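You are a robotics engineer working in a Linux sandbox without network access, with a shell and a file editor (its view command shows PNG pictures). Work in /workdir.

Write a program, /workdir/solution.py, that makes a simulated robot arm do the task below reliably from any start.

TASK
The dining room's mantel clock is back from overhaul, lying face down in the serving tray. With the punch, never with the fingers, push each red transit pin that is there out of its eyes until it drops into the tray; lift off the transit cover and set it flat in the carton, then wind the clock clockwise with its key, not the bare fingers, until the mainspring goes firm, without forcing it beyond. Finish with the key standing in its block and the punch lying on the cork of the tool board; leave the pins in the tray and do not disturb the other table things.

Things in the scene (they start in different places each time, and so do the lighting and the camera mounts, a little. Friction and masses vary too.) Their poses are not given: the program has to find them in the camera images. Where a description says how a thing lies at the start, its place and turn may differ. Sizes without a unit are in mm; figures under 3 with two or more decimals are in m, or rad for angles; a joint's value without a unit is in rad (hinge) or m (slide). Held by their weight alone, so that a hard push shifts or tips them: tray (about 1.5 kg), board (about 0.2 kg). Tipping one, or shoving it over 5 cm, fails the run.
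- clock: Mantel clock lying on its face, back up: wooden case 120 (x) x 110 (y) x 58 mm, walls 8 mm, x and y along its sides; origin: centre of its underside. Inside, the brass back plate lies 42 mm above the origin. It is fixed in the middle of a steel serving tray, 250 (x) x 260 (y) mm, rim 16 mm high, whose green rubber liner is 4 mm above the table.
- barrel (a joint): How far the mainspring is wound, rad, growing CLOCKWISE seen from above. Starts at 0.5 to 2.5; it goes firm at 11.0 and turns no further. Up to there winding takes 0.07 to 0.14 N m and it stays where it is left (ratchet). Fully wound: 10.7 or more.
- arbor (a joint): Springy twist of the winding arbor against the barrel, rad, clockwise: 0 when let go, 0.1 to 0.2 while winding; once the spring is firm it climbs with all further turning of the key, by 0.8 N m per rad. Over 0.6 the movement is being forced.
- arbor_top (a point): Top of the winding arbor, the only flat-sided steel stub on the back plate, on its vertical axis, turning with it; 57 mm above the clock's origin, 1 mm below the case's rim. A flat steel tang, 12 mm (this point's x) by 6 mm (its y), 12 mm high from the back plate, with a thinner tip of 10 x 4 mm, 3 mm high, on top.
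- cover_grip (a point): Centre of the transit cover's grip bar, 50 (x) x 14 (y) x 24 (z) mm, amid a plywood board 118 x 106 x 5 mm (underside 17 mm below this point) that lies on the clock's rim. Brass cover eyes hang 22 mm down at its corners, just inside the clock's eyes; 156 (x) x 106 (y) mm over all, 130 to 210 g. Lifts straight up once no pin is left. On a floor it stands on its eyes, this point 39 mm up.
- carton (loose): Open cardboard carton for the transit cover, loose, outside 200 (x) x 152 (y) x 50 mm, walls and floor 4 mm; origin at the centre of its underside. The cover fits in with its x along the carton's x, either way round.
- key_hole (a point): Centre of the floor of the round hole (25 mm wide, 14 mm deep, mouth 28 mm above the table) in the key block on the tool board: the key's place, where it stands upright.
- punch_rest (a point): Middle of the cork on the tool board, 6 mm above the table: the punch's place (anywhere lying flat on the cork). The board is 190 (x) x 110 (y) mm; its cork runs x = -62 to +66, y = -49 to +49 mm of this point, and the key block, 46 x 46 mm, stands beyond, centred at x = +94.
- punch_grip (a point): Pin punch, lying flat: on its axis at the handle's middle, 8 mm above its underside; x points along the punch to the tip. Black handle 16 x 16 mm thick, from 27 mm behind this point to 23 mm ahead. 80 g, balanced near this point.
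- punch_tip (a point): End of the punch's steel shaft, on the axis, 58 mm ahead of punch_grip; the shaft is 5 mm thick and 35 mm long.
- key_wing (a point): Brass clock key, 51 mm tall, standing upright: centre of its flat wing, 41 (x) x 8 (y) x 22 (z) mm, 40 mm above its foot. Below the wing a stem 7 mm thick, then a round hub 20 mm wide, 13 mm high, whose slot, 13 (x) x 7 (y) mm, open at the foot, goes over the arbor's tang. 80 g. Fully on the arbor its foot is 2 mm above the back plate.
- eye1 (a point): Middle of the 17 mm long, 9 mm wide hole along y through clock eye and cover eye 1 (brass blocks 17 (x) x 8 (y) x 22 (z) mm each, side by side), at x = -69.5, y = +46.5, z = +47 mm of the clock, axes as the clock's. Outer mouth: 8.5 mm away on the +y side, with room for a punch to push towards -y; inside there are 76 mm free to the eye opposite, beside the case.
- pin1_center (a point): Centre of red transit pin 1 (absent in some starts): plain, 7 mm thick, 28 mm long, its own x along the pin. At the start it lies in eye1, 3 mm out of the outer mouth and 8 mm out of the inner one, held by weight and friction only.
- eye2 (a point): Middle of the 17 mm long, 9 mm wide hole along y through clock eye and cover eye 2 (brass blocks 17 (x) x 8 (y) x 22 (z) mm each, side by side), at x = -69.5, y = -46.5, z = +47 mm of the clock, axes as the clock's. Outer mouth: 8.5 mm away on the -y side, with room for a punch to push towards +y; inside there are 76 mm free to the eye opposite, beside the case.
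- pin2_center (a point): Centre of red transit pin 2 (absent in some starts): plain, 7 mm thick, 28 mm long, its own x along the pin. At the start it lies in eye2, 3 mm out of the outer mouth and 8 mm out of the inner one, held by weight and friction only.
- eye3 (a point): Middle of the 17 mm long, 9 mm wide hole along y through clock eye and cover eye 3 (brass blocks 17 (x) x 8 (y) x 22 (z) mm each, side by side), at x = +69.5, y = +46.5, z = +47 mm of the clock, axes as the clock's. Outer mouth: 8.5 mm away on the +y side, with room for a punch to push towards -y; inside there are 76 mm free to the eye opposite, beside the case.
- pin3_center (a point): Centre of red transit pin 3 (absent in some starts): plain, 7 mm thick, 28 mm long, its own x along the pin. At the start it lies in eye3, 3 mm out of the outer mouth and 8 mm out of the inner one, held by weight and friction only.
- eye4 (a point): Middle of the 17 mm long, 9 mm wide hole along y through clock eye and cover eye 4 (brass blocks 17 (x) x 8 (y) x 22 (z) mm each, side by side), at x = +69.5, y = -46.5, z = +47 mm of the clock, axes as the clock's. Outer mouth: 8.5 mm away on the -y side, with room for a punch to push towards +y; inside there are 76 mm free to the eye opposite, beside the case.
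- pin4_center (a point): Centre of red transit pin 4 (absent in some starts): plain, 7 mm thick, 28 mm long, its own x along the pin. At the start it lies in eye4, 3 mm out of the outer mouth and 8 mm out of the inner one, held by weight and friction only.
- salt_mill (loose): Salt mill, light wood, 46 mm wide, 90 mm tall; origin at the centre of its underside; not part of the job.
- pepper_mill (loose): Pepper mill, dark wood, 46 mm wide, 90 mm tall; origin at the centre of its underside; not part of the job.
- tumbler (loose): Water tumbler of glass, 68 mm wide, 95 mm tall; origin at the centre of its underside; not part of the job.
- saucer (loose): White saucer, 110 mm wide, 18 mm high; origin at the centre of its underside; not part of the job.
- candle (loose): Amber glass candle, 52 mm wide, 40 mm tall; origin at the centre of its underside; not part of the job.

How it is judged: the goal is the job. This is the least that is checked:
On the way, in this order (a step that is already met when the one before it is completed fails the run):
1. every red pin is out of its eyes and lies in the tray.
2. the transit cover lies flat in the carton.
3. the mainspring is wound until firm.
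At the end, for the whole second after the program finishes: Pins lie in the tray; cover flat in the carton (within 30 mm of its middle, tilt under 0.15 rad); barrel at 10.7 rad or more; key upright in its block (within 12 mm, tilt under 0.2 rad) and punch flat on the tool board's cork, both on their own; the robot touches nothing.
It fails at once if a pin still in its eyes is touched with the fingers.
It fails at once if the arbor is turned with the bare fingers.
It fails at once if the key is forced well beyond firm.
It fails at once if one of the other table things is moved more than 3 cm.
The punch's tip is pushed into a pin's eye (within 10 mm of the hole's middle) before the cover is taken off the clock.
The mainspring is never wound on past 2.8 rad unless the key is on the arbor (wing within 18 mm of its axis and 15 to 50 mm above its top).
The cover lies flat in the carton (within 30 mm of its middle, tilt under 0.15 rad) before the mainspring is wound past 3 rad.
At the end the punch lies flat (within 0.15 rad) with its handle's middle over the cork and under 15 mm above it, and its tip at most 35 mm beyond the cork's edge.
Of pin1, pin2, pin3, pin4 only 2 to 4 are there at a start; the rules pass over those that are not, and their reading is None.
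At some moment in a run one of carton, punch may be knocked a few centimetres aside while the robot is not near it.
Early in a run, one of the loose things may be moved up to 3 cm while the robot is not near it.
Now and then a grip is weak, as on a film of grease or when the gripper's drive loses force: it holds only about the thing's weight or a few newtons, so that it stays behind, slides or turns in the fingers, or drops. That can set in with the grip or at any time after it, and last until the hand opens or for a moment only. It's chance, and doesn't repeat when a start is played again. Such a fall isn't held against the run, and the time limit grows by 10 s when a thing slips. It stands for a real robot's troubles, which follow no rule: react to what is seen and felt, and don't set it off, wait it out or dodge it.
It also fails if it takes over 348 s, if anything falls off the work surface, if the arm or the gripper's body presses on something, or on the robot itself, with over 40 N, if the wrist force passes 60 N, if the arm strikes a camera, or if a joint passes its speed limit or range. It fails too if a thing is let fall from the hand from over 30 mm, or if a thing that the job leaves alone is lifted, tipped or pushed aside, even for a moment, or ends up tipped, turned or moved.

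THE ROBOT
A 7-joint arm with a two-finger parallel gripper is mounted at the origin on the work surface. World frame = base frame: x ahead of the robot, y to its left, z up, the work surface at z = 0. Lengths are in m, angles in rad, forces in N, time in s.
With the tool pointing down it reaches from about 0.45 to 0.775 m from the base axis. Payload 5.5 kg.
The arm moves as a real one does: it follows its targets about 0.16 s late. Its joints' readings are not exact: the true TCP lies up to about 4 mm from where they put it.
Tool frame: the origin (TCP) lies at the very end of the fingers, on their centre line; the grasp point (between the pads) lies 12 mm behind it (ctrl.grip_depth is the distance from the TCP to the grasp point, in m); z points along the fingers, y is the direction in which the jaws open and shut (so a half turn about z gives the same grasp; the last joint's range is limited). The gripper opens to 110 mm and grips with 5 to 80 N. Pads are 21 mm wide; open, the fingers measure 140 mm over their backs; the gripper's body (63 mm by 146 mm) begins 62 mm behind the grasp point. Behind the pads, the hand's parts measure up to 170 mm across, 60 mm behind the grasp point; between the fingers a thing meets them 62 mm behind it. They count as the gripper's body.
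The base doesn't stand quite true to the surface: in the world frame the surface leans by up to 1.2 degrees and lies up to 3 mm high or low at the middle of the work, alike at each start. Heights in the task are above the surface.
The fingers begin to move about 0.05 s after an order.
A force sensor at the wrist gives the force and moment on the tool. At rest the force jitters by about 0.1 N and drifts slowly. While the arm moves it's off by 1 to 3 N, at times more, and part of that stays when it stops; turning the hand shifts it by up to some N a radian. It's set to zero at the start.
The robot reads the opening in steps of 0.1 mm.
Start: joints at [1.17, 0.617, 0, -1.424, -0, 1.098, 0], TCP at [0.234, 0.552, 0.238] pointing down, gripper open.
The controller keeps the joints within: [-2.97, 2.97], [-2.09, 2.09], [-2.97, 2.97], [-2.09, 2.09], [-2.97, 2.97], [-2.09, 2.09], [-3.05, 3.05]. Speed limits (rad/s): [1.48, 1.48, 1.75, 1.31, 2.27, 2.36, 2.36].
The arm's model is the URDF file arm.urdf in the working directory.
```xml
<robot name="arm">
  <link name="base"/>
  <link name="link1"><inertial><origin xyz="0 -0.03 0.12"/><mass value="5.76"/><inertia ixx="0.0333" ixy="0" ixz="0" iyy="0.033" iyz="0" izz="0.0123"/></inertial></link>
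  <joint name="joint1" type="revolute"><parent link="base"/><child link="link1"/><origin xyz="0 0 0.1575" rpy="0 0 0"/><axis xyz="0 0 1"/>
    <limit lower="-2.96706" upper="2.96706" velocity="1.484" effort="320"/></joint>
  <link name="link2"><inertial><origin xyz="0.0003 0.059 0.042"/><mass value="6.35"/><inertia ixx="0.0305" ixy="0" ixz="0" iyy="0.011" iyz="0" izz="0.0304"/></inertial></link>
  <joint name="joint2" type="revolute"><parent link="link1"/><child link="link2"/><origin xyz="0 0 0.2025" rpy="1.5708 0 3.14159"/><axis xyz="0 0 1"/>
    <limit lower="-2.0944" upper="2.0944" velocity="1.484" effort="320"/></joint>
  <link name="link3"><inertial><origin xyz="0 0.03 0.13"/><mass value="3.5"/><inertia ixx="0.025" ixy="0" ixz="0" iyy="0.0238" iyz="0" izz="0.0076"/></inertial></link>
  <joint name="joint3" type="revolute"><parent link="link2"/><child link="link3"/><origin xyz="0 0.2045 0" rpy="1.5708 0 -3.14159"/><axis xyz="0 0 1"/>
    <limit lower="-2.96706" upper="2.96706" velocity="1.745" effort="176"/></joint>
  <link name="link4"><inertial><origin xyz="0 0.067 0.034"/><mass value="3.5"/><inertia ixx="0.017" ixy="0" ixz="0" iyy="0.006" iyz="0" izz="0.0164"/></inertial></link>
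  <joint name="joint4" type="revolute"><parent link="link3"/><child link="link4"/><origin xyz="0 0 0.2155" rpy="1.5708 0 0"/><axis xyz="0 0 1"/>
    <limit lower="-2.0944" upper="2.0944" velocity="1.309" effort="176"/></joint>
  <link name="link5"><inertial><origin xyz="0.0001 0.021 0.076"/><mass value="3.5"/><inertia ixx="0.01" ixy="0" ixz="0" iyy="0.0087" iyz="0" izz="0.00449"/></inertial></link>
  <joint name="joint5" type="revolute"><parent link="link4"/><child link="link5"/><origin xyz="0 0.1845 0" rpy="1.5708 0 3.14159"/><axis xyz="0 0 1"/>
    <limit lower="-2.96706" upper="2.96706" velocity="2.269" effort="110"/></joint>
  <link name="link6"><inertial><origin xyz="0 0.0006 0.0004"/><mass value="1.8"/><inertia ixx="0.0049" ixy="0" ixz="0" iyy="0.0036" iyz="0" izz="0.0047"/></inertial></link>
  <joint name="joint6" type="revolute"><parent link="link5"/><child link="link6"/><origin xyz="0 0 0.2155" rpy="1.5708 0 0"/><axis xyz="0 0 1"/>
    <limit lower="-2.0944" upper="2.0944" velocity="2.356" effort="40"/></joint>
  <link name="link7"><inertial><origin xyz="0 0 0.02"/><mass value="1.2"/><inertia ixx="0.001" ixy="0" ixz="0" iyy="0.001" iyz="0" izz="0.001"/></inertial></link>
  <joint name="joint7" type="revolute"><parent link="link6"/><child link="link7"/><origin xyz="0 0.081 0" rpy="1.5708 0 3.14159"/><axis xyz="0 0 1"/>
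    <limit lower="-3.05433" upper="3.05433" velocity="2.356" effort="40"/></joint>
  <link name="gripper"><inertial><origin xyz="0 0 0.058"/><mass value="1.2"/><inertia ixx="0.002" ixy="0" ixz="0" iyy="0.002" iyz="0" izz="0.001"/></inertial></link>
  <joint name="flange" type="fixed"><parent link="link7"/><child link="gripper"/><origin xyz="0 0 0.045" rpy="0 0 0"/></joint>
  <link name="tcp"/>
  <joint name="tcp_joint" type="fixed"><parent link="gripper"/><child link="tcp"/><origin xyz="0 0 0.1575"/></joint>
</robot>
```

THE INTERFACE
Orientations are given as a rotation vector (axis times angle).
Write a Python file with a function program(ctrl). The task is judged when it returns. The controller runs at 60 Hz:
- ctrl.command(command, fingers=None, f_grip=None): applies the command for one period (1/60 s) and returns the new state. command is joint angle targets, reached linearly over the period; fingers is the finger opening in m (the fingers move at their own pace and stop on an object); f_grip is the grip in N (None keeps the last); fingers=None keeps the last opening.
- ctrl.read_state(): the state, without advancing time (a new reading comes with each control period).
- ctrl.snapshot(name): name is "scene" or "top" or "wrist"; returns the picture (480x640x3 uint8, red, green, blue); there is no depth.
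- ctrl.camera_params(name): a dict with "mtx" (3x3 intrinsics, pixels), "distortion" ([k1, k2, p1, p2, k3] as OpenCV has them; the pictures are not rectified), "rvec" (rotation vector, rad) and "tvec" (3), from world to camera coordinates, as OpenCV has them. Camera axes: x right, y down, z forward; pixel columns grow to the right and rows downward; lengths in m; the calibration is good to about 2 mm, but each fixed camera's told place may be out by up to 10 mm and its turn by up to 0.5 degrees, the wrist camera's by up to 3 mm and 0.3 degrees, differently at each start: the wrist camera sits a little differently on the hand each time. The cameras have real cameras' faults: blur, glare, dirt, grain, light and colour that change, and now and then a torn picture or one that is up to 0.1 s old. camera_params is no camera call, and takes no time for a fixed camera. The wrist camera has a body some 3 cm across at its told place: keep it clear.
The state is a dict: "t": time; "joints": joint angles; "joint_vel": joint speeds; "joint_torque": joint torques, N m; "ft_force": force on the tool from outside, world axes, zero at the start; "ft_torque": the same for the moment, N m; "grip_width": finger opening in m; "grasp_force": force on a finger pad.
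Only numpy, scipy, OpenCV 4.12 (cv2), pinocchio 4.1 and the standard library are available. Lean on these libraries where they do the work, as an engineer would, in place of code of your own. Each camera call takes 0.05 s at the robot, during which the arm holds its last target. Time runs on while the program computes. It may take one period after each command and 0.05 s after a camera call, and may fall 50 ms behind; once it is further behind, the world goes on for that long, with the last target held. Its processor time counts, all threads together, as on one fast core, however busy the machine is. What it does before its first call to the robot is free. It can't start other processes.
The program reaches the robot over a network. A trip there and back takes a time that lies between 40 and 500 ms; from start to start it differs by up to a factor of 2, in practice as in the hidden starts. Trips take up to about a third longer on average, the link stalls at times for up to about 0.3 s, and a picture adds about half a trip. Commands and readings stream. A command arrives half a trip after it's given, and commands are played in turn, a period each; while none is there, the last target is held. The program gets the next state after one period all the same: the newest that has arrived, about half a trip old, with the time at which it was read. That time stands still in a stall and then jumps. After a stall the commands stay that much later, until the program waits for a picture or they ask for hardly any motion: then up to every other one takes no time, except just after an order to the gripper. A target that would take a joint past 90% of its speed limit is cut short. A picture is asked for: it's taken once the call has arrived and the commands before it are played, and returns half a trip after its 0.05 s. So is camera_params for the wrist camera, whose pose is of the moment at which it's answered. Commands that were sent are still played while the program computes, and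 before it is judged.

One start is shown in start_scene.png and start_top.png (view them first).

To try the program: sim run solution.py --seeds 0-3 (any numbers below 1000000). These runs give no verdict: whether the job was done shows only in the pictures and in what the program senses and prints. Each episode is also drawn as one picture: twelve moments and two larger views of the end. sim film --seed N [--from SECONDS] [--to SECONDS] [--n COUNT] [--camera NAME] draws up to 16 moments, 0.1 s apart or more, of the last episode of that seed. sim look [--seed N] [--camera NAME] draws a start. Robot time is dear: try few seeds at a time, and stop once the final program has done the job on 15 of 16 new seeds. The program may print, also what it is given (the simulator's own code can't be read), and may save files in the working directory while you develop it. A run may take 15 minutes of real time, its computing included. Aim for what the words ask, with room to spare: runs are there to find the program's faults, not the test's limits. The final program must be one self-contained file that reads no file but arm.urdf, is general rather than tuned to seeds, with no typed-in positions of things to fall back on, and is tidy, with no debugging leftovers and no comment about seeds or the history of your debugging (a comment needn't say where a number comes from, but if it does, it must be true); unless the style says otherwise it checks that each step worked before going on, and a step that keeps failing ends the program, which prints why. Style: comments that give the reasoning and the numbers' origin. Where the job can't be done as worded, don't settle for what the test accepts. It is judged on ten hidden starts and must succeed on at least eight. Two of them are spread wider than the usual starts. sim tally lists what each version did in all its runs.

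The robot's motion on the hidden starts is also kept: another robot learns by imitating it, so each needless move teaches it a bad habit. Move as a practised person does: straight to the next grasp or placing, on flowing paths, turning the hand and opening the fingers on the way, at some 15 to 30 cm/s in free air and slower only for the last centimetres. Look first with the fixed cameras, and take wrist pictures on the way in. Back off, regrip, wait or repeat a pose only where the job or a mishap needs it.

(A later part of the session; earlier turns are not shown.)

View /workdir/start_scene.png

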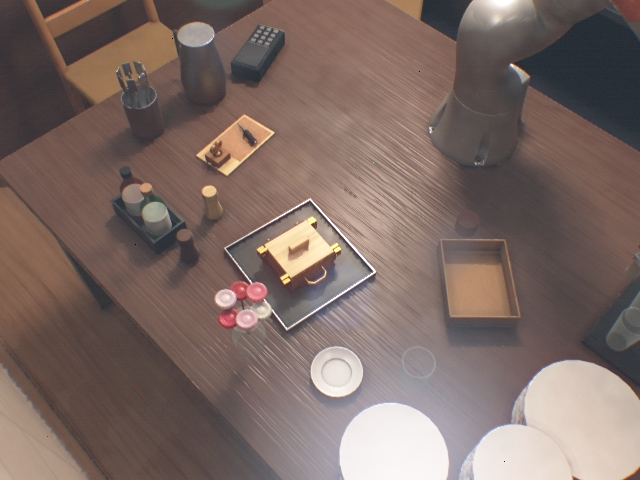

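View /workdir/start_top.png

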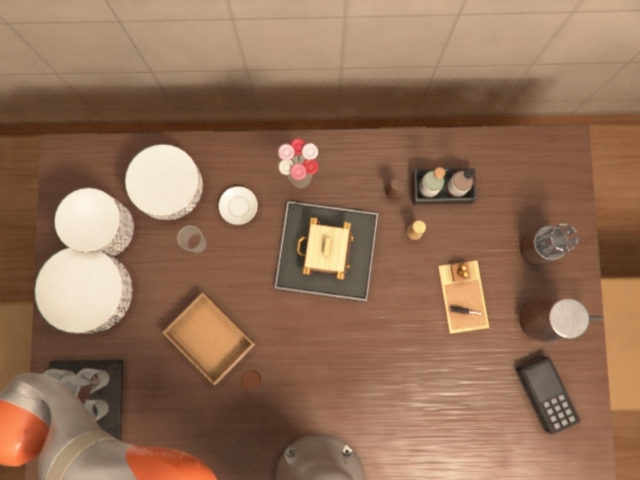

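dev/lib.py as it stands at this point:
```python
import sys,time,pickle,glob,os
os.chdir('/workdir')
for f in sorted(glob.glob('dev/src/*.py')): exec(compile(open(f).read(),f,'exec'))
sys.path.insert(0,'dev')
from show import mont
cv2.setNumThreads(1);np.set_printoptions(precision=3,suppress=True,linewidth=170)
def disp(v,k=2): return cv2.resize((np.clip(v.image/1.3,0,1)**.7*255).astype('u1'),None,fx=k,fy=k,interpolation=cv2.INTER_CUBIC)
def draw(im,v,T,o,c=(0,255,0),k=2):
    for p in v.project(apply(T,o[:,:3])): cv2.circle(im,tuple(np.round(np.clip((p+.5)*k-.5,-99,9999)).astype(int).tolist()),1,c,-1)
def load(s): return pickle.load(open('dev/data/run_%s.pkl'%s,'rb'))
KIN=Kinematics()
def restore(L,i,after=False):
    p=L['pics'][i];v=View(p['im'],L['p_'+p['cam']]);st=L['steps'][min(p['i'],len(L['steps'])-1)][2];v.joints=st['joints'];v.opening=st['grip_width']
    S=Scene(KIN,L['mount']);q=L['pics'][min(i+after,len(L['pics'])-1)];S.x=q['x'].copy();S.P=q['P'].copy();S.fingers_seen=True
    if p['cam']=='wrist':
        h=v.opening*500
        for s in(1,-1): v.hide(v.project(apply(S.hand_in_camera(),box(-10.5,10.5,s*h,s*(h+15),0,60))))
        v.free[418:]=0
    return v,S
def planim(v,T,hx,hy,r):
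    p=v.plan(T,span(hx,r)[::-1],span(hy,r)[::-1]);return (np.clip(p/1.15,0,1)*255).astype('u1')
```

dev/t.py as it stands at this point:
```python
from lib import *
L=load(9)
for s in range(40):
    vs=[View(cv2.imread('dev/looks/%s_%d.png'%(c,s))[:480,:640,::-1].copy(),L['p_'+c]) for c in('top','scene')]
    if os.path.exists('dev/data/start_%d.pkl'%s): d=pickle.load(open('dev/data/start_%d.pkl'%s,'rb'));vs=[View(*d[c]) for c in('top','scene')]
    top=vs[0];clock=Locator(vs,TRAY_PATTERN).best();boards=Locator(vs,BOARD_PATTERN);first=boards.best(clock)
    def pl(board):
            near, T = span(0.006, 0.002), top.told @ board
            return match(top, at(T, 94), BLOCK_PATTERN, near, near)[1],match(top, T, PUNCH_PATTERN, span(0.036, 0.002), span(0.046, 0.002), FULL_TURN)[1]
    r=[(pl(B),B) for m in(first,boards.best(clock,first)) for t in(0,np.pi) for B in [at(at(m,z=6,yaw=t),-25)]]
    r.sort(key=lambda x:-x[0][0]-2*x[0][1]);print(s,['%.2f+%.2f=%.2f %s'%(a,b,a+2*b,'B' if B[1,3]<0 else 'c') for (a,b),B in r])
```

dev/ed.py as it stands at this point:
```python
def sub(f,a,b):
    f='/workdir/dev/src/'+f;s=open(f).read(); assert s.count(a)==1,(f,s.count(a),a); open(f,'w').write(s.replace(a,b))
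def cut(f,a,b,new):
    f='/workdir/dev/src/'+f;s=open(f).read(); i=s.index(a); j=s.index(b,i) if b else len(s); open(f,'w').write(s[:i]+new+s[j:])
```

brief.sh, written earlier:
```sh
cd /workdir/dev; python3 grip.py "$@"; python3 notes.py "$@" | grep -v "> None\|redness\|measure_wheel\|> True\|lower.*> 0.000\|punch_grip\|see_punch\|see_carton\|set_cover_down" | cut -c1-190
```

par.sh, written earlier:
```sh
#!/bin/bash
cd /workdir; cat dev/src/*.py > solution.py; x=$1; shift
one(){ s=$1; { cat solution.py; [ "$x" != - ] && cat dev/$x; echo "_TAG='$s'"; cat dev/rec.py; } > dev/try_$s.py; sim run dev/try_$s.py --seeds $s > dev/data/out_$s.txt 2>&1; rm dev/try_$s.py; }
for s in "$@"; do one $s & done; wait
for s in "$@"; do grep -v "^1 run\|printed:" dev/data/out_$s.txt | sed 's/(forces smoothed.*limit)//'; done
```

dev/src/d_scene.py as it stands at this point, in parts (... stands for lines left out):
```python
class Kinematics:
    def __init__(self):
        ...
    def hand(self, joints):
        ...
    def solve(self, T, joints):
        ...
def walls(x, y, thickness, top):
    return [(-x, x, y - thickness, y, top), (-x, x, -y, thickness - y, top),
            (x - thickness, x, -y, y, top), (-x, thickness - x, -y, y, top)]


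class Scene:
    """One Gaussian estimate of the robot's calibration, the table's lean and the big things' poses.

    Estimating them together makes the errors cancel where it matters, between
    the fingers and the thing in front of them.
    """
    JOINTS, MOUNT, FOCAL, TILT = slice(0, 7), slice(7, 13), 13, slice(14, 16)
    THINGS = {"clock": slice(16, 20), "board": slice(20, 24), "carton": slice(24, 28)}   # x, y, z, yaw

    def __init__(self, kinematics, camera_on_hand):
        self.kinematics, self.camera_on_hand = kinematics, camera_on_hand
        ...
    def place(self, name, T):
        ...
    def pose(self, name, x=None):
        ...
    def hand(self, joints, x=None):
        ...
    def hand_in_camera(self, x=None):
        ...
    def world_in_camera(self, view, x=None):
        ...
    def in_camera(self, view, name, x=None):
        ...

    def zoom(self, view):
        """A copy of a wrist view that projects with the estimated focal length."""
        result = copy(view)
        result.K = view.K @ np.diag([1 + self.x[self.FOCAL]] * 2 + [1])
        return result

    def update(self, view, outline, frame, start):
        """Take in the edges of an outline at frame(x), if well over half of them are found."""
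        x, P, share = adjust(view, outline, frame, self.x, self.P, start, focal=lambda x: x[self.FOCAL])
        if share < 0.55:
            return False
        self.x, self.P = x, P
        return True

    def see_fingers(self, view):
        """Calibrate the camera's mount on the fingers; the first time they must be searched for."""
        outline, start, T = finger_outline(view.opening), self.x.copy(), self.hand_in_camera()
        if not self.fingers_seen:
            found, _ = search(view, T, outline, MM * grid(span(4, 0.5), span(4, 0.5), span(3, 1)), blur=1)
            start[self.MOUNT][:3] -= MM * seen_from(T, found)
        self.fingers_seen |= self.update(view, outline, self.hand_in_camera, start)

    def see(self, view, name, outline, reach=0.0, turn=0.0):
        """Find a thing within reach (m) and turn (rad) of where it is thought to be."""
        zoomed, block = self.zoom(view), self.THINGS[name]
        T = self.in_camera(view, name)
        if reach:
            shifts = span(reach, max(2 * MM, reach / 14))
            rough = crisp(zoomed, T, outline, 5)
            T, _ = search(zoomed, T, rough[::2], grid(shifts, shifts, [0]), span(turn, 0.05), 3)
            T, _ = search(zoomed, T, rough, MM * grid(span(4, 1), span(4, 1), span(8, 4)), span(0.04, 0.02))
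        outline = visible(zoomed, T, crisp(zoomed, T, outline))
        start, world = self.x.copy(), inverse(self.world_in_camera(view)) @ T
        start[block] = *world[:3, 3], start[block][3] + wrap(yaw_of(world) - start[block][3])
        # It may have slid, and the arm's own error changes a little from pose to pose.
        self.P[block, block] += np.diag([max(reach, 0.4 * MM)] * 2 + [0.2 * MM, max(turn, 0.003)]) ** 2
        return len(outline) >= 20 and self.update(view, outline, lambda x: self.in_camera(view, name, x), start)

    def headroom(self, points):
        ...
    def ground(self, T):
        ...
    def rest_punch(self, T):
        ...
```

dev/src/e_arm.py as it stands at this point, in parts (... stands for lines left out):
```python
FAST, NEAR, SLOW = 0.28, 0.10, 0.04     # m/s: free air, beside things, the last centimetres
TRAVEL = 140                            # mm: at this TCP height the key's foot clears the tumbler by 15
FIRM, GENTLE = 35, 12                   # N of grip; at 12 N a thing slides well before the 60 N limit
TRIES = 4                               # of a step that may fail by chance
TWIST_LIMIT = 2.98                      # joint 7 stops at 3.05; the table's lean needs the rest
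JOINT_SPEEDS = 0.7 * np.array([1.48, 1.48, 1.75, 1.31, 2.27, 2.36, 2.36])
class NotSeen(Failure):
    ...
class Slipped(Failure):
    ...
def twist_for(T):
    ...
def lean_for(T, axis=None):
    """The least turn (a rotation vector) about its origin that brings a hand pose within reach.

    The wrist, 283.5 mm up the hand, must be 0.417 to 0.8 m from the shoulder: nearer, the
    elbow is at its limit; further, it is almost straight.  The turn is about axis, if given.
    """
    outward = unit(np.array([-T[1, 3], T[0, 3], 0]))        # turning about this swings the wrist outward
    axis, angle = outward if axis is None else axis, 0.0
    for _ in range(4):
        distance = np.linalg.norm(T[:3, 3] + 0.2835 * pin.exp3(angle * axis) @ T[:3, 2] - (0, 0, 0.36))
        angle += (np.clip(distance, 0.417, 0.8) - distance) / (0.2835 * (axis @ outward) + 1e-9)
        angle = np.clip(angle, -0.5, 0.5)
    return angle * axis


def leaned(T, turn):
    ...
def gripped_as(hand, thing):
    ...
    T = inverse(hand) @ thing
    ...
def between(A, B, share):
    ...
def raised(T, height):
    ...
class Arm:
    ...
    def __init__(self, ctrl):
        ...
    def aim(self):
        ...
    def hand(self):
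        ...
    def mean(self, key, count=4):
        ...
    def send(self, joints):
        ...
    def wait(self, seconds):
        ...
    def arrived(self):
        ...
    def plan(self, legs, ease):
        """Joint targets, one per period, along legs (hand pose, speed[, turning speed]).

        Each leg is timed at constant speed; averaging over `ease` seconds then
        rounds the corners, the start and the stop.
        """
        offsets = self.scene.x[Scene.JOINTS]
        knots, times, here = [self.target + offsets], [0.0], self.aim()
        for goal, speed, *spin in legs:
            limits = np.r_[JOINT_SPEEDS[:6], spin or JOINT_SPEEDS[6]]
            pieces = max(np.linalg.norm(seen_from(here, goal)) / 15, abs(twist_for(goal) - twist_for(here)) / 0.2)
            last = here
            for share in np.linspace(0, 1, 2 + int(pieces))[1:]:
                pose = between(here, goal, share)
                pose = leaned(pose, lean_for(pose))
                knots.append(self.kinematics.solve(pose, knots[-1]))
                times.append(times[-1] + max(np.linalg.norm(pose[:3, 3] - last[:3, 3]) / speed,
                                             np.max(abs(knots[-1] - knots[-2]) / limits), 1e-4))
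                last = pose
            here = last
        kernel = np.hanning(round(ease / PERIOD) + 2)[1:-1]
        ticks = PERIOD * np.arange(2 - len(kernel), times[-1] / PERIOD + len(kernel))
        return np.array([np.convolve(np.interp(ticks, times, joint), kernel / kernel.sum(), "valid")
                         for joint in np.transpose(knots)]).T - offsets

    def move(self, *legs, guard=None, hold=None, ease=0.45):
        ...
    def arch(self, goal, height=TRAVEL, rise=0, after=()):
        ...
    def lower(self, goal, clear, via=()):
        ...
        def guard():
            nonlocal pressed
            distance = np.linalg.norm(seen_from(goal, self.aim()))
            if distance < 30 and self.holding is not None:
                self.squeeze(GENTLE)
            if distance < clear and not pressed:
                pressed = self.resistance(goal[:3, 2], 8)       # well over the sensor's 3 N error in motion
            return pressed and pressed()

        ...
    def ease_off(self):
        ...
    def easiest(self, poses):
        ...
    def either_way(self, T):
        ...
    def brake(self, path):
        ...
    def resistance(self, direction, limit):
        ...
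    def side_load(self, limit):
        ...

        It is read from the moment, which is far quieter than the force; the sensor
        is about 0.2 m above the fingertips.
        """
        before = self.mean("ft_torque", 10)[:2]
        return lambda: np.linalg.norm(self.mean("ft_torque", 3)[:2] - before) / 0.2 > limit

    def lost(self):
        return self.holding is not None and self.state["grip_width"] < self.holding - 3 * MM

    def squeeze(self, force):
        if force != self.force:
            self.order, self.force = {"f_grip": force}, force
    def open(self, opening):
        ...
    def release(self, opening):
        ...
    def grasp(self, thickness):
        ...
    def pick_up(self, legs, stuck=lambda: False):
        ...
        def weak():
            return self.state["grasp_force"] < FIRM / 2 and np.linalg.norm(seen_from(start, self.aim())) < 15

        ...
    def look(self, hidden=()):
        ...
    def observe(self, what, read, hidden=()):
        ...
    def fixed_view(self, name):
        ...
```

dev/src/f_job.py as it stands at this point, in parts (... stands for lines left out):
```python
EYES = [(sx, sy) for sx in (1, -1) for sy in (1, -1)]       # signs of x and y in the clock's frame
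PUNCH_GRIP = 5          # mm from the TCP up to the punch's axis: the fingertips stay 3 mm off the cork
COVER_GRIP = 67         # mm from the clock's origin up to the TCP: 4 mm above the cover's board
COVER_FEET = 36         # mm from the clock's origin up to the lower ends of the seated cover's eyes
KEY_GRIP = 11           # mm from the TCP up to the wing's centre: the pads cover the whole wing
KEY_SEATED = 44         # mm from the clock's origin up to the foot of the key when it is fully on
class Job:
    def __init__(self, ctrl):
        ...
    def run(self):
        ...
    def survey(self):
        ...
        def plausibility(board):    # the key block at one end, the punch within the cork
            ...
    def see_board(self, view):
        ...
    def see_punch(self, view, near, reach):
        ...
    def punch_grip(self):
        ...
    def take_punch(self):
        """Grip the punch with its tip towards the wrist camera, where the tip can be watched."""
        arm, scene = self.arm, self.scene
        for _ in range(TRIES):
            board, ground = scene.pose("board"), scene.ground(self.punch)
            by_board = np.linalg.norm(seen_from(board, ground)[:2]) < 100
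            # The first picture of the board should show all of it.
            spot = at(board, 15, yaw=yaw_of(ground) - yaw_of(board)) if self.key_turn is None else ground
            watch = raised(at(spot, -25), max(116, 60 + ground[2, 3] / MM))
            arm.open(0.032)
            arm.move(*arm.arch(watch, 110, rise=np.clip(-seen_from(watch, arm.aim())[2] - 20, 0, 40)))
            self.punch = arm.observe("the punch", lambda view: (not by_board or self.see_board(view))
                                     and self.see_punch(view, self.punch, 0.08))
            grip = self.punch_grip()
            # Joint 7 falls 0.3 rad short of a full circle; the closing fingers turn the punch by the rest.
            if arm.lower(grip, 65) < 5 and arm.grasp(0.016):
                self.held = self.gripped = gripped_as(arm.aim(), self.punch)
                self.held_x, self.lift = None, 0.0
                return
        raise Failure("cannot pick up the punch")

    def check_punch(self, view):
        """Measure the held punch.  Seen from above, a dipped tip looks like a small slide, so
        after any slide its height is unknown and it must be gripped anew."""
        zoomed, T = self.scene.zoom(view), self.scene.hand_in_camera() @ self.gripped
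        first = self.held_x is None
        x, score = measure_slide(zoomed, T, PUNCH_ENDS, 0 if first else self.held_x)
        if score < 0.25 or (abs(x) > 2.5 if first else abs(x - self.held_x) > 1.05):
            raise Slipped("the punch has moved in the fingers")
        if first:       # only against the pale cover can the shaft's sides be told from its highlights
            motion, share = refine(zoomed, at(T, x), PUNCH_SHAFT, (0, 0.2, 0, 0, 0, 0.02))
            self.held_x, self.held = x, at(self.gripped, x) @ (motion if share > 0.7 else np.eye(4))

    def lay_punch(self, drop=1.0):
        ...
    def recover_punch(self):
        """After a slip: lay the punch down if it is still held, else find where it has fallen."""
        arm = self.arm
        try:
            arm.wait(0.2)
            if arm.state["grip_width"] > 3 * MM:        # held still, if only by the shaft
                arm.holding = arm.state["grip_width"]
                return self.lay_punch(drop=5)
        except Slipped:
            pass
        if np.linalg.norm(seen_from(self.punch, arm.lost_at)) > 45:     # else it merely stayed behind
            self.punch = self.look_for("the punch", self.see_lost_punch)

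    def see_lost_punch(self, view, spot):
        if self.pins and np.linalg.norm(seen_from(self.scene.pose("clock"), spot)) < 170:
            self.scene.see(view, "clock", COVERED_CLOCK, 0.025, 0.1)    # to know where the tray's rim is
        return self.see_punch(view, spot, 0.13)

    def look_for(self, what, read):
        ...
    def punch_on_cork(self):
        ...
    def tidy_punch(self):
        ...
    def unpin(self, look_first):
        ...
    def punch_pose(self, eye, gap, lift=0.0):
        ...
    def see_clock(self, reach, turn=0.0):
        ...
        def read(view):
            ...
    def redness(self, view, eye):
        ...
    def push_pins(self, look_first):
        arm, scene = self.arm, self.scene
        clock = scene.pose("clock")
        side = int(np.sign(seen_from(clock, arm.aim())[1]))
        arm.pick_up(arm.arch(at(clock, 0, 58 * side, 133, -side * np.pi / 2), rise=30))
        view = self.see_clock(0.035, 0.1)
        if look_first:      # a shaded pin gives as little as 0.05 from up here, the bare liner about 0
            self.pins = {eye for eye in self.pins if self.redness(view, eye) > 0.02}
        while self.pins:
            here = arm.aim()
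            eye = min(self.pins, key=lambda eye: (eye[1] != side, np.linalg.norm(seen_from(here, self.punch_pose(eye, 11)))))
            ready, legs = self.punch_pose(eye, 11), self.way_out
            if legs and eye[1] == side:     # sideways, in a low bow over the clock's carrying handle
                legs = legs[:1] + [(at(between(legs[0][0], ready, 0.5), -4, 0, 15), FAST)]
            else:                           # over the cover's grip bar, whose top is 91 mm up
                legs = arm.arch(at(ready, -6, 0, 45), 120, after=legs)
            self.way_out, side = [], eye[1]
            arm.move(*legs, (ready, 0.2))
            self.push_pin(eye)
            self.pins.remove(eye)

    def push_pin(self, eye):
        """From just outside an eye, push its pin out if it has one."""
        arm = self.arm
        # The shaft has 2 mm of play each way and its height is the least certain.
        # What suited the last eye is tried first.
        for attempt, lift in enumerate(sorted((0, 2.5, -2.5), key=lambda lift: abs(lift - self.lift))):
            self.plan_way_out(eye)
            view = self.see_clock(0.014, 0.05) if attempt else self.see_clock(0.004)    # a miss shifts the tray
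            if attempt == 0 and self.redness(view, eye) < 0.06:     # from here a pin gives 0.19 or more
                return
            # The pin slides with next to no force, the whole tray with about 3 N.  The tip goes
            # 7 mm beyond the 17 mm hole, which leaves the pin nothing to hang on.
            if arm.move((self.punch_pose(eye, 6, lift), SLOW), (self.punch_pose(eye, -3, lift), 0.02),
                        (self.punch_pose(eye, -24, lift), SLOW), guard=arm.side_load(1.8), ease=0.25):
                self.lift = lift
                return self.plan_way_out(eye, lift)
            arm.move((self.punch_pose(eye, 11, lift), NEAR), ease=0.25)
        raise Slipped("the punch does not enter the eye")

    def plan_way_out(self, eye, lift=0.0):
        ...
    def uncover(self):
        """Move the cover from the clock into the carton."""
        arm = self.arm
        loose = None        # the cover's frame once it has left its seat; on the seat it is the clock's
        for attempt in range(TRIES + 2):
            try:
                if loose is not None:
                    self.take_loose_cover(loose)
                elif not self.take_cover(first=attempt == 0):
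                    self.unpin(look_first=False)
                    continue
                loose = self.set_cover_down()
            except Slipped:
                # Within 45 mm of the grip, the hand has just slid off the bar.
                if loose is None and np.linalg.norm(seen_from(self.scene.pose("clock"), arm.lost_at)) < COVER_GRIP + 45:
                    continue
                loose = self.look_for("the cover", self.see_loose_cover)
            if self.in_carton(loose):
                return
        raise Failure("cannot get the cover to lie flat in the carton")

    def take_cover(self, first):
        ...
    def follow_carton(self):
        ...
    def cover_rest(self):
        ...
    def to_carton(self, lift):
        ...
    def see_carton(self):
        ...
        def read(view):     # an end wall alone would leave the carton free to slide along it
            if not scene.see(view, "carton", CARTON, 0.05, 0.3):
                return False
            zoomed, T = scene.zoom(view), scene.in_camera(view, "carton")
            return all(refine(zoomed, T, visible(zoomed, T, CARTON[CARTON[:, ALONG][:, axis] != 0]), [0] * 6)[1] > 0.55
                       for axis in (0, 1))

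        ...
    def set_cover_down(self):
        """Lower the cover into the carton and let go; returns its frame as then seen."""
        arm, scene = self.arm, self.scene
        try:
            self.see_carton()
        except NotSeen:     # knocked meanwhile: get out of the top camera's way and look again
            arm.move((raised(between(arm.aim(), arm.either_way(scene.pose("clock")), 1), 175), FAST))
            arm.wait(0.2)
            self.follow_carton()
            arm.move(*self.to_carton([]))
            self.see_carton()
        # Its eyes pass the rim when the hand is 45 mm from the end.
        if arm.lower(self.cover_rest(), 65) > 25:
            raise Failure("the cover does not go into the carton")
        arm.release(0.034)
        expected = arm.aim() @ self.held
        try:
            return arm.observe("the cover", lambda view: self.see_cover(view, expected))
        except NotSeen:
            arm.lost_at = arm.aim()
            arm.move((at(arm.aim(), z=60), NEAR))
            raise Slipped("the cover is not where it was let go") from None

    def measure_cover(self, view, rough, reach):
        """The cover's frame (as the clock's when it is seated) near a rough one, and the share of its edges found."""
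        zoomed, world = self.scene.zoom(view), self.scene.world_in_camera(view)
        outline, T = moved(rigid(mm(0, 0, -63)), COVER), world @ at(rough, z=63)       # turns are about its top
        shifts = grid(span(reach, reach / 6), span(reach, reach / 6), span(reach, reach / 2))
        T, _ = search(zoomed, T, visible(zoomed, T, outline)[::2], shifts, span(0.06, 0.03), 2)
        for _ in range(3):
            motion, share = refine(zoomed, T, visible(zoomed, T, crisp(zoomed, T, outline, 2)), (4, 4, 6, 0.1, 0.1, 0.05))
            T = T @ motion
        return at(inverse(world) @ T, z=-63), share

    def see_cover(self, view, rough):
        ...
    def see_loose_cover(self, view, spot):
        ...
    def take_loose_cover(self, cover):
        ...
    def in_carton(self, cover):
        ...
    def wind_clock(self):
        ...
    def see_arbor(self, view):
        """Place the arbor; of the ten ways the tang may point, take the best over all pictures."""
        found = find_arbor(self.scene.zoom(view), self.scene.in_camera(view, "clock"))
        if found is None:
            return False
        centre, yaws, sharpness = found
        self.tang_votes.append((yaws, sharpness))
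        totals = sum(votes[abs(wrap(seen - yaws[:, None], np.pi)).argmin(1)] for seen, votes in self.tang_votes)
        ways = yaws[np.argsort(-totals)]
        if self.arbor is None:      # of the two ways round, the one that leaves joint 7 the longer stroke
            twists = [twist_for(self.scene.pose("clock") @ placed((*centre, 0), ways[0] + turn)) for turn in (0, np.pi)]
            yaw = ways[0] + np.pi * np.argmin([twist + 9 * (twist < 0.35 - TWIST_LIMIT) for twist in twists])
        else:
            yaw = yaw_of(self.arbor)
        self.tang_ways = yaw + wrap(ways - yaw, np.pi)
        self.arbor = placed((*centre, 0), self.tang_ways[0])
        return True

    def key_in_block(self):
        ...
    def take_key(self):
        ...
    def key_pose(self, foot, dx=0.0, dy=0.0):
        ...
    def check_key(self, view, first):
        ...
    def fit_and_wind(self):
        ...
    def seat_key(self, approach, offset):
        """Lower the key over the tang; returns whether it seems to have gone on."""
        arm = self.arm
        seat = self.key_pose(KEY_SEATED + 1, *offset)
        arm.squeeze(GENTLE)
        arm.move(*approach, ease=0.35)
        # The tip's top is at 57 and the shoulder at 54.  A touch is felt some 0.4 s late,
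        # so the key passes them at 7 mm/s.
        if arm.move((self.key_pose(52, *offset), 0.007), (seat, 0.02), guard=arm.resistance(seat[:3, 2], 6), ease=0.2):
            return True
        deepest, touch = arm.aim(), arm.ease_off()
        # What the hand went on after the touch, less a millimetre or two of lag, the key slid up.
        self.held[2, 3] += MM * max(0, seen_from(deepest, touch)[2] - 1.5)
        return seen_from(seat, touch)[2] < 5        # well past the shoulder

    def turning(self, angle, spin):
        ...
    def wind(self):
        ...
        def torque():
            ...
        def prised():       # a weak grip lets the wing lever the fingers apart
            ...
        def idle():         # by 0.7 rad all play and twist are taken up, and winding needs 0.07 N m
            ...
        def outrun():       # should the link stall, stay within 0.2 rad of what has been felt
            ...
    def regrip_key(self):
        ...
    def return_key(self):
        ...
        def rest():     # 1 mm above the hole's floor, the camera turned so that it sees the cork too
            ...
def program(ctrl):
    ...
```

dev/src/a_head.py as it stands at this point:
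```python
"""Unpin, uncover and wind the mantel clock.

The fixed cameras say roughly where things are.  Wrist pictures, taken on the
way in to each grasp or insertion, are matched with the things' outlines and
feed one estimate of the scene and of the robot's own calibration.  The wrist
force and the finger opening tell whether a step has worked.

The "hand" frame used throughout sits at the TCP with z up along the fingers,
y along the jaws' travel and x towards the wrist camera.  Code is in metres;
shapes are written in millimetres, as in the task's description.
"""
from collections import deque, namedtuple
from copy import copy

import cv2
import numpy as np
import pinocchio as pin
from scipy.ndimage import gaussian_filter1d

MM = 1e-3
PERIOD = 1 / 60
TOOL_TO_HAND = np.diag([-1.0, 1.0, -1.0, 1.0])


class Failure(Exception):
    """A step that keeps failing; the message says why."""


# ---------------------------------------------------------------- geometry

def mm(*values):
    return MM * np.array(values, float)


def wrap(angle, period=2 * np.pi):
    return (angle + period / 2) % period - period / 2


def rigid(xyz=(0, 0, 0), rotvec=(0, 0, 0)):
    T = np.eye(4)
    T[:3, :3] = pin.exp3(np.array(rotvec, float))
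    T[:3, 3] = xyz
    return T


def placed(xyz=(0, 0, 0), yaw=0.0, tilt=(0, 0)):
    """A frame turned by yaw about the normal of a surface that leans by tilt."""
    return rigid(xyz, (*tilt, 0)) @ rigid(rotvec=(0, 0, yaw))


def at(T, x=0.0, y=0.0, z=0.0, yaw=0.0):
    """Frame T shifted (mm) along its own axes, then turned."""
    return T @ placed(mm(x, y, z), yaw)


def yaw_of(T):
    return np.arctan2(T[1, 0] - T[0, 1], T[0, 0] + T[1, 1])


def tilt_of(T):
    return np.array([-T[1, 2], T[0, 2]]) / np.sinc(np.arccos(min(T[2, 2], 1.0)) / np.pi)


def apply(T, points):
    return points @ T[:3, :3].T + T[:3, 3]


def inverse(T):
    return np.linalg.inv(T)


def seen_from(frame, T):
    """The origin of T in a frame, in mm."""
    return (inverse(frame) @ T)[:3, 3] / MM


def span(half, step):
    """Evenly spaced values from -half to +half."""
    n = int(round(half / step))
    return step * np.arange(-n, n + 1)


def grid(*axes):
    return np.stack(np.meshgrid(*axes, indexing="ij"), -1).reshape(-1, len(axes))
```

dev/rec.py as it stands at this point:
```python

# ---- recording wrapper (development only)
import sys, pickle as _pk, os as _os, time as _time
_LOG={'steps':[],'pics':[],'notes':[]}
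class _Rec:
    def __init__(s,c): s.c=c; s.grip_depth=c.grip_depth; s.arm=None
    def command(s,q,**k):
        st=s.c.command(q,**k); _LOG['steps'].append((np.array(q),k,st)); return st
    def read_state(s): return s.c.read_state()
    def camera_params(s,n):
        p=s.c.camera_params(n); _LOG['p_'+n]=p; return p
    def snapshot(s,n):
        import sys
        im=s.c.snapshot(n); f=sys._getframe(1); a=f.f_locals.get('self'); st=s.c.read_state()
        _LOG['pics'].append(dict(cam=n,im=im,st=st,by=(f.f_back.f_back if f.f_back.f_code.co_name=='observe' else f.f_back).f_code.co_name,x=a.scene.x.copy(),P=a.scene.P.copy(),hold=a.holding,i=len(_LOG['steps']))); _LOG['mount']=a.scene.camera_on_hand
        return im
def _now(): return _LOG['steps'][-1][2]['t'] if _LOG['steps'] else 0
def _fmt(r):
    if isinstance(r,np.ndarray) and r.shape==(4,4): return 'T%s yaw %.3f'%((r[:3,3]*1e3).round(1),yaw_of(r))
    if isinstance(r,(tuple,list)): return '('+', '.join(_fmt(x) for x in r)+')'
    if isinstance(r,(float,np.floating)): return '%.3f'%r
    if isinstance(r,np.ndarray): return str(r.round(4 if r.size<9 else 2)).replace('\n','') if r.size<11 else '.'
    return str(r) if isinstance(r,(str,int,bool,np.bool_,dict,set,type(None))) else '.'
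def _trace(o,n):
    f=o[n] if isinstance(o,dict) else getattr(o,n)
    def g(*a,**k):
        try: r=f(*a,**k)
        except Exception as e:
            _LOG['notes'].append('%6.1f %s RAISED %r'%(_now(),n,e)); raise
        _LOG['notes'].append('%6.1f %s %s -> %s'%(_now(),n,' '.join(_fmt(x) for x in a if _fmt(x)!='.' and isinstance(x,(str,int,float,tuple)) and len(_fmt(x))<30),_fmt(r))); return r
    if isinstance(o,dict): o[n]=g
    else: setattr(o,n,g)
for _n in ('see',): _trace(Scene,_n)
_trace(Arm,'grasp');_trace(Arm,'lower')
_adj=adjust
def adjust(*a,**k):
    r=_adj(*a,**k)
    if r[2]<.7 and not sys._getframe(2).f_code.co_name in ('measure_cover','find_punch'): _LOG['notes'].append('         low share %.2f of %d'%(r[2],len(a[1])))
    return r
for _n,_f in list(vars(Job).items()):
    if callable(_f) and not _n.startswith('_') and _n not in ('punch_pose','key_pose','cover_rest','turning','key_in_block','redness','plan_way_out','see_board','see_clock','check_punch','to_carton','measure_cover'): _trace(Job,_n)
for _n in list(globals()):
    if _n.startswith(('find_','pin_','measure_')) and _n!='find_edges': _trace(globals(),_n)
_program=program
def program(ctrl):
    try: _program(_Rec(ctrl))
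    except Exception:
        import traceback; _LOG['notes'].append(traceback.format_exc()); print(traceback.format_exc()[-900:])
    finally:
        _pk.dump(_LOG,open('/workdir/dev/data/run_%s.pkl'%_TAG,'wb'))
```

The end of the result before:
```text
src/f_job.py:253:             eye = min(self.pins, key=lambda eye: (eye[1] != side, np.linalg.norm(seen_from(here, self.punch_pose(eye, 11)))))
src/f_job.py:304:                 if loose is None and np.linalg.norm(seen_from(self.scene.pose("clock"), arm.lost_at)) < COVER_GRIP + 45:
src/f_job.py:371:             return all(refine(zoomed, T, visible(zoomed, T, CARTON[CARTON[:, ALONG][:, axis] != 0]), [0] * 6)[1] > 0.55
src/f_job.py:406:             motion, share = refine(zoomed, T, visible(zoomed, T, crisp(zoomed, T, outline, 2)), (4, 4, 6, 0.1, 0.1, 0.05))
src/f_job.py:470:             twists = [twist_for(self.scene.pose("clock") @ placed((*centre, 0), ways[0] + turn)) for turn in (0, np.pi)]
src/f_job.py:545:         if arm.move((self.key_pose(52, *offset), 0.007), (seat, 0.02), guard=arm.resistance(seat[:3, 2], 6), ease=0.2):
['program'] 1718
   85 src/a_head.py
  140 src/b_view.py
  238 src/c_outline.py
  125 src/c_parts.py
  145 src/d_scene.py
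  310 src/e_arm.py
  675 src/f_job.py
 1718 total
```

```bash
cd /workdir/dev; cat > t.py <<'E'
from lib import *
G=Scene.update.__globals__;a=G['adjust'];sh=[]
def ad(*x,**k):
    r=a(*x,**k);sh.append('%.2f/%d'%(r[2],len(x[1])));return r
G['adjust']=ad
for s in (6,7,8,9,11,18,21,22,28,41,42,43,45):
  L=load(s);n=0;o={}
  for i,p in enumerate(L['pics']):
    if p['cam']!='wrist' or i<3: continue
    v,S=restore(L,i,p['by']not in('see_clock',));del sh[:];b=p['by']
    if b=='take_punch' and i==3: S.see(v,'board',BOARD,.035,.1);b='b0'
    elif b in('take_key','return_key'): S.see(v,'board',np.vstack([BOARD,CORK,BLOCK,HOLE]),.008,.05);b='b1'
    elif b=='see_clock':
        for part,_ in PUNCH_PARTS: v.hide(v.project(apply(S.hand_in_camera()@rigid(mm(0,0,5)),part)))
        hi=S.hand(v.joints)[2,3]>.1;S.see(v,'clock',COVERED_CLOCK,.035 if hi else .004,.1*hi);b='hi' if hi else 'eye'
    elif b=='take_cover': S.see(v,'clock',COVERED_CLOCK,.008);b='cov'
    else: continue
    o.setdefault(b,[]).extend(sh or ['few'])
  print(s,*['%s: %s'%(k,' '.join(x)) for k,x in o.items()],sep=' | ')
E
python3 t.py
```

```text
6 | b0: 1.00/100 | hi: 0.97/150 | eye: 1.00/43 1.00/44 0.98/43 | cov: 1.00/140 | b1: 0.73/237 0.81/194 0.67/191
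7 | b0: 0.99/97 | hi: 0.98/150 | eye: 1.00/45 1.00/43 1.00/44 | cov: 0.99/139 | b1: 0.70/260 0.90/195 0.73/191
8 | b0: 1.00/94 | hi: 0.95/150 | eye: 0.98/42 1.00/43 | cov: 1.00/140 | b1: 0.71/238 0.81/195
9 | b0: 0.99/104 | hi: 0.93/151 | eye: 1.00/43 1.00/43 1.00/42 1.00/43 | cov: 1.00/139 | b1: 0.68/260 0.79/228
11 | b0: 0.99/93 | hi: 0.95/151 | eye: 1.00/44 0.28/46 0.30/46 0.33/46 0.86/43 0.49/43 0.58/43 0.77/44 0.48/44 0.89/44 | cov: 0.99/141 | b1: 0.78/236 0.84/216 0.76/207
18 | b0: 1.00/89 | hi: 0.99/151 | eye: 1.00/35 1.00/44 | cov: 1.00/140 | b1: 0.74/255 0.81/196 0.82/248
21 | b0: 1.00/89 | hi: 1.00/151 | eye: 0.98/44 0.30/44 1.00/44 0.98/42 1.00/44 | cov: 0.96/135 | b1: 0.63/170 0.64/171 0.89/193 0.76/188
22 | b0: 1.00/91 | hi: 0.99/150 | eye: 1.00/44 1.00/44 1.00/43 1.00/44 | cov: 0.99/140 | b1: 0.66/189 0.83/214 0.79/204
28 | b0: 1.00/92 | hi: 1.00/150 | eye: 1.00/49 0.98/44 1.00/51 0.98/44 | cov: 1.00/131
41 | b0: 1.00/92 | hi: 0.95/150 | eye: 1.00/43 0.24/45 1.00/43 1.00/45 | cov: 1.00/138
42 | b0: 1.00/87 | hi: 0.95/150 0.89/150 | eye: 1.00/50 1.00/43 1.00/50 | cov: 1.00/139
43 | b0: 1.00/80 | hi: 0.87/150 | eye: 1.00/43 0.55/47 | cov: 1.00/123
45 | b0: 1.00/93 | hi: 0.86/150 | eye: 1.00/44
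```

```bash
cd /workdir/dev; cat > e.py <<'E'
from ed import *
sub('d_scene.py','''    def update(self, view, outline, frame, start):
        """Take in the edges of an outline at frame(x), if well over half of them are found."""''','''    def update(self, view, outline, frame, start, needed):
        """Take in the edges of an outline at frame(x), if the needed share of them is found."""''')
sub('d_scene.py','if share < 0.55:','if share < needed:')
sub('d_scene.py','self.hand_in_camera, start)','self.hand_in_camera, start, 0.55)')
sub('d_scene.py','''        return len(outline) >= 20 and self.update(view, outline, lambda x: self.in_camera(view, name, x), start)
''','''        return len(outline) >= 20 and self.update(
            view, outline, lambda x: self.in_camera(view, name, x), start, self.NEEDED[name])
''')
sub('d_scene.py','''# x, y, z, yaw
''','''# x, y, z, yaw
    # Share of its edges that a thing must show.  Nearly all of the clock's do; the cork's are faint.
    NEEDED = {"clock": 0.65, "board": 0.5, "carton": 0.55}
''')
sub('e_arm.py','''    def lost(self):''','''    def feeble(self):
        """Whether a grip that should be firm is felt to have lost most of its force."""
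        return self.state["grasp_force"] < FIRM / 2

    def lost(self):''')
sub('e_arm.py','return self.state["grasp_force"] < FIRM / 2 and np.linalg','return self.feeble() and np.linalg')
sub('f_job.py','''        view = self.see_clock(0.035, 0.1)
''','''        view = self.see_clock(0.035, 0.1)
        if arm.feeble():    # the punch sinks about 2 mm in a feeble grip, unseen from above
            self.lift = 1.5
''')
sub('f_job.py','''            eye = min(self.pins, key=lambda eye: (eye[1] != side, np.linalg.norm(seen_from(here, self.punch_pose(eye, 11)))))
''','''            eye = min(self.pins, key=lambda eye: (eye[1] != side, distance(here, self.punch_pose(eye, 11))))
''')
cut('f_job.py','''        # The shaft has 2 mm of play''','''            # The pin slides with''','''        # The shaft has 2 mm of play each way and its height is the least certain.
        for attempt, lift in enumerate(self.lift + np.array([0, 2.5, -2.5])):
            self.plan_way_out(eye)
            if attempt:
                self.see_clock(0.014, 0.05)     # a miss shifts the tray
            else:
                with suppress(NotSeen):         # the earlier pictures still hold, and the push is guarded
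                    if self.redness(self.see_clock(0.004), eye) < 0.06:     # from here a pin gives 0.12 or more
                        return
''')
sub('a_head.py','from copy import','from contextlib import suppress\nfrom copy import')
sub('a_head.py','def span(','''def distance(A, B):
    """Between the origins of two frames, in mm."""
    return np.linalg.norm(A[:3, 3] - B[:3, 3]) / MM


def span(''')
sub('f_job.py','np.linalg.norm(seen_from(self.scene.pose("clock"), arm.lost_at))','distance(self.scene.pose("clock"), arm.lost_at)')
sub('f_job.py','np.linalg.norm(seen_from(self.scene.pose("clock"), spot))','distance(self.scene.pose("clock"), spot)')
sub('f_job.py','np.linalg.norm(seen_from(self.punch, arm.lost_at))','distance(self.punch, arm.lost_at)')
sub('f_job.py','np.linalg.norm(seen_from(board, ground)[:2])','distance(board, ground)')
sub('e_arm.py','np.linalg.norm(seen_from(start, self.aim()))','distance(start, self.aim())')
sub('e_arm.py','np.linalg.norm(seen_from(here, goal))','distance(here, goal)')
sub('e_arm.py','''            distance = np.linalg.norm(seen_from(goal, self.aim()))
            if distance < 30 and''','''            to_go = distance(goal, self.aim())
            if to_go < 30 and''')
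sub('e_arm.py','if distance < clear','if to_go < clear')
sub('e_arm.py','''        distance = np.linalg.norm(T[:3, 3] + 0.2835''','''        stretch = np.linalg.norm(T[:3, 3] + 0.2835''')
sub('e_arm.py','(np.clip(distance, 0.417, 0.8) - distance)','(np.clip(stretch, 0.417, 0.8) - stretch)')
sub('f_job.py','''            return all(refine(zoomed, T, visible(zoomed, T, CARTON[CARTON[:, ALONG][:, axis] != 0]), [0] * 6)[1] > 0.55
                       for axis in (0, 1))
''','''            ends, sides = (visible(zoomed, T, CARTON[CARTON[:, OUT][:, axis] != 0]) for axis in (0, 1))
            return all(refine(zoomed, T, part, [0] * 6)[1] > 0.5 for part in (ends, sides))
''')
sub('f_job.py','''            motion, share = refine(zoomed, T, visible(zoomed, T, crisp(zoomed, T, outline, 2)), (4, 4, 6, 0.1, 0.1, 0.05))
''','''            edges = visible(zoomed, T, crisp(zoomed, T, outline, 2))
            motion, share = refine(zoomed, T, edges, (4, 4, 6, 0.1, 0.1, 0.05))
''')
sub('f_job.py','''            twists = [twist_for(self.scene.pose("clock") @ placed((*centre, 0), ways[0] + turn)) for turn in (0, np.pi)]
''','''            tang = self.scene.pose("clock") @ placed((*centre, 0), ways[0])
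            twists = [twist_for(at(tang, yaw=turn)) for turn in (0, np.pi)]
''')
sub('f_job.py','''        if arm.move((self.key_pose(52, *offset), 0.007), (seat, 0.02), guard=arm.resistance(seat[:3, 2], 6), ease=0.2):
''','''        pressed = arm.resistance(seat[:3, 2], 6)
        if arm.move((self.key_pose(52, *offset), 0.007), (seat, 0.02), guard=pressed, ease=0.2):
''')
sub('f_job.py','''        try:
            arm.wait(0.2)
            if arm.state["grip_width"] > 3 * MM:        # held still, if only by the shaft
                arm.holding = arm.state["grip_width"]
                return self.lay_punch(drop=5)
        except Slipped:
            pass
''','''        arm.wait(0.2)
        if arm.state["grip_width"] > 3 * MM:        # held still, if only by the shaft
            arm.holding = arm.state["grip_width"]
            with suppress(Slipped):
                return self.lay_punch(drop=5)
        arm.lost_at = arm.hand() if arm.lost_at is None else arm.lost_at
''')
sub('f_job.py','''        arm.lost_at = arm.hand() if arm.lost_at is None else arm.lost_at
''','')
sub('f_job.py','''            raise Slipped("the punch has moved in the fingers")''','''            self.arm.lost_at = self.arm.hand()
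            raise Slipped("the punch has moved in the fingers")''')
E
python3 e.py; sed -i "s/'to_carton',/'to_carton','see_lost_punch',/" rec.py; ./par.sh - 100 101 102; bash brief.sh 100 101 102
```

```text
seed 100: ran (92.01 s, 2.34 s of it while the program computed)
  peaks : {'wrist_N': 3.96, 'joint_speed': 0.7}
    Done: pins in the tray, cover in the carton, clock wound, key and punch put back.
seed 100 drawn, picture: /workdir/pics/film_46_100.png
seed 101: ran (90.82 s, 2.22 s of it while the program computed)
  peaks : {'wrist_N': 4.98, 'joint_speed': 0.7}
    Done: pins in the tray, cover in the carton, clock wound, key and punch put back.
seed 101 drawn, picture: /workdir/pics/film_44_101.png
seed 102: ran (81.81 s, 2.57 s of it while the program computed)
  peaks : {'wrist_N': 4.32, 'joint_speed': 0.7}
    Done: pins in the tray, cover in the carton, clock wound, key and punch put back.
seed 102 drawn, picture: /workdir/pics/film_45_102.png
100 ['74.6:26.2N/35 w8.0', '74.6:11.3N/35 w8.0', '74.7:8.2N/35 w8.0', '74.7:6.5N/35 w8.2']
101 []
102 []
==  100
   6.9 find_wing  -> (0.000, 0.571)
   6.9 find_punch 0.080 -> (T[ -0.7 -16.1   8. ] yaw 0.065, 0.595)
  13.2 measure_slide 0 -> (-0.300, 0.634)
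  15.0 measure_slide -0.300 -> (-0.300, 0.701)
  18.8 measure_slide -0.300 -> (-0.300, 0.667)
  24.6 measure_slide -0.300 -> (-0.600, 0.654)
  28.5 measure_slide -0.300 -> (-0.600, 0.652)
         low share 0.11 of 70
  45.6 see_cover  -> T[377.8 378.8 -21.3] yaw 1.692
  49.2 find_arbor  -> ([ 0.0127 -0.0121], [-0.02  0.29  0.61  0.92  1.24  1.55  1.86  2.18  2.49  2.81], [0.11 0.07 0.11 0.11 0.22 0.19 0.22 0.42 1.   0.43])
         low share 0.64 of 208
  51.4 find_wing  -> (0.105, 0.801)
  56.2 measure_slide 0 -> (0.300, 0.475)
  56.2 find_arbor  -> ([ 0.0132 -0.0115], [-0.02  0.29  0.61  0.92  1.24  1.55  1.87  2.18  2.49  2.81], [0.08 0.14 0.23 0.17 0.24 0.2  0.16 0.28 1.   0.36])
  87.2 find_punch 0.110 -> (T[42.   9.1  8. ] yaw 3.107, 0.602)
  90.5 find_wing  -> (3.037, 0.691)
==  101
   7.0 find_wing  -> (0.942, 0.737)
   7.0 find_punch 0.080 -> (T[ 1.  -0.6  8. ] yaw -0.018, 0.633)
  12.7 measure_slide 0 -> (0.400, 0.663)
  14.5 measure_slide 0.400 -> (-0.000, 0.627)
  18.4 measure_slide 0.400 -> (0.100, 0.690)
  24.3 measure_slide 0.400 -> (0.500, 0.647)
  28.3 measure_slide 0.400 -> (0.500, 0.660)
         low share 0.60 of 43
         low share 0.40 of 70
  46.1 see_cover  -> T[398.8 367.9 -22.5] yaw 1.560
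  49.2 find_arbor  -> ([-0.0127  0.0119], [0.01 0.32 0.63 0.95 1.26 1.58 1.89 2.21 2.52 2.83], [0.3  0.19 0.08 0.03 0.08 0.14 0.25 0.56 1.   0.61])
  52.0 find_wing  -> (0.942, 0.678)
  57.1 measure_slide 0 -> (-0.100, 0.297)
         low share 0.64 of 53
  57.1 find_arbor  -> ([-0.0129  0.0113], [0.   0.32 0.63 0.95 1.26 1.58 1.89 2.2  2.52 2.83], [0.29 0.15 0.08 0.02 0.04 0.1  0.24 0.55 1.   0.59])
  85.8 find_punch 0.110 -> (T[16.3 -0.5  8. ] yaw 3.130, 0.608)
  89.3 find_wing  -> (0.000, 0.748)
==  102
   6.9 find_wing  -> (2.566, 0.615)
   6.9 find_punch 0.080 -> (T[ -1.6 -12.7   8. ] yaw -0.027, 0.551)
  11.7 measure_slide 0 -> (-0.300, 0.508)
  13.5 measure_slide -0.300 -> (-0.400, 0.608)
  17.3 measure_slide -0.300 -> (-0.400, 0.577)
  23.1 measure_slide -0.300 -> (0.100, 0.548)
         low share 0.41 of 70
  39.5 see_cover  -> T[455.1 259.  -25.1] yaw -1.115
  42.1 find_arbor  -> ([ 0.0116 -0.0119], [0.04 0.35 0.67 0.98 1.3  1.61 1.92 2.24 2.55 2.87], [0.15 0.17 0.18 0.21 0.19 0.22 0.58 1.   0.38 0.15])
         low share 0.62 of 234
  44.5 find_wing  -> (2.566, 0.704)
  49.2 measure_slide 0 -> (6.600, 0.232)
         low share 0.16 of 50
  49.2 find_arbor  -> ([ 0.0127 -0.0119], [0.04 0.36 0.67 0.99 1.3  1.61 1.93 2.24 2.56 2.87], [0.18 0.21 0.19 0.16 0.14 0.25 0.65 1.   0.64 0.25])
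         low share 0.69 of 201
  76.9 find_punch 0.110 -> (T[41.9 27.5  8. ] yaw 2.952, 0.524)
  80.3 find_wing  -> (0.052, 0.575)
```

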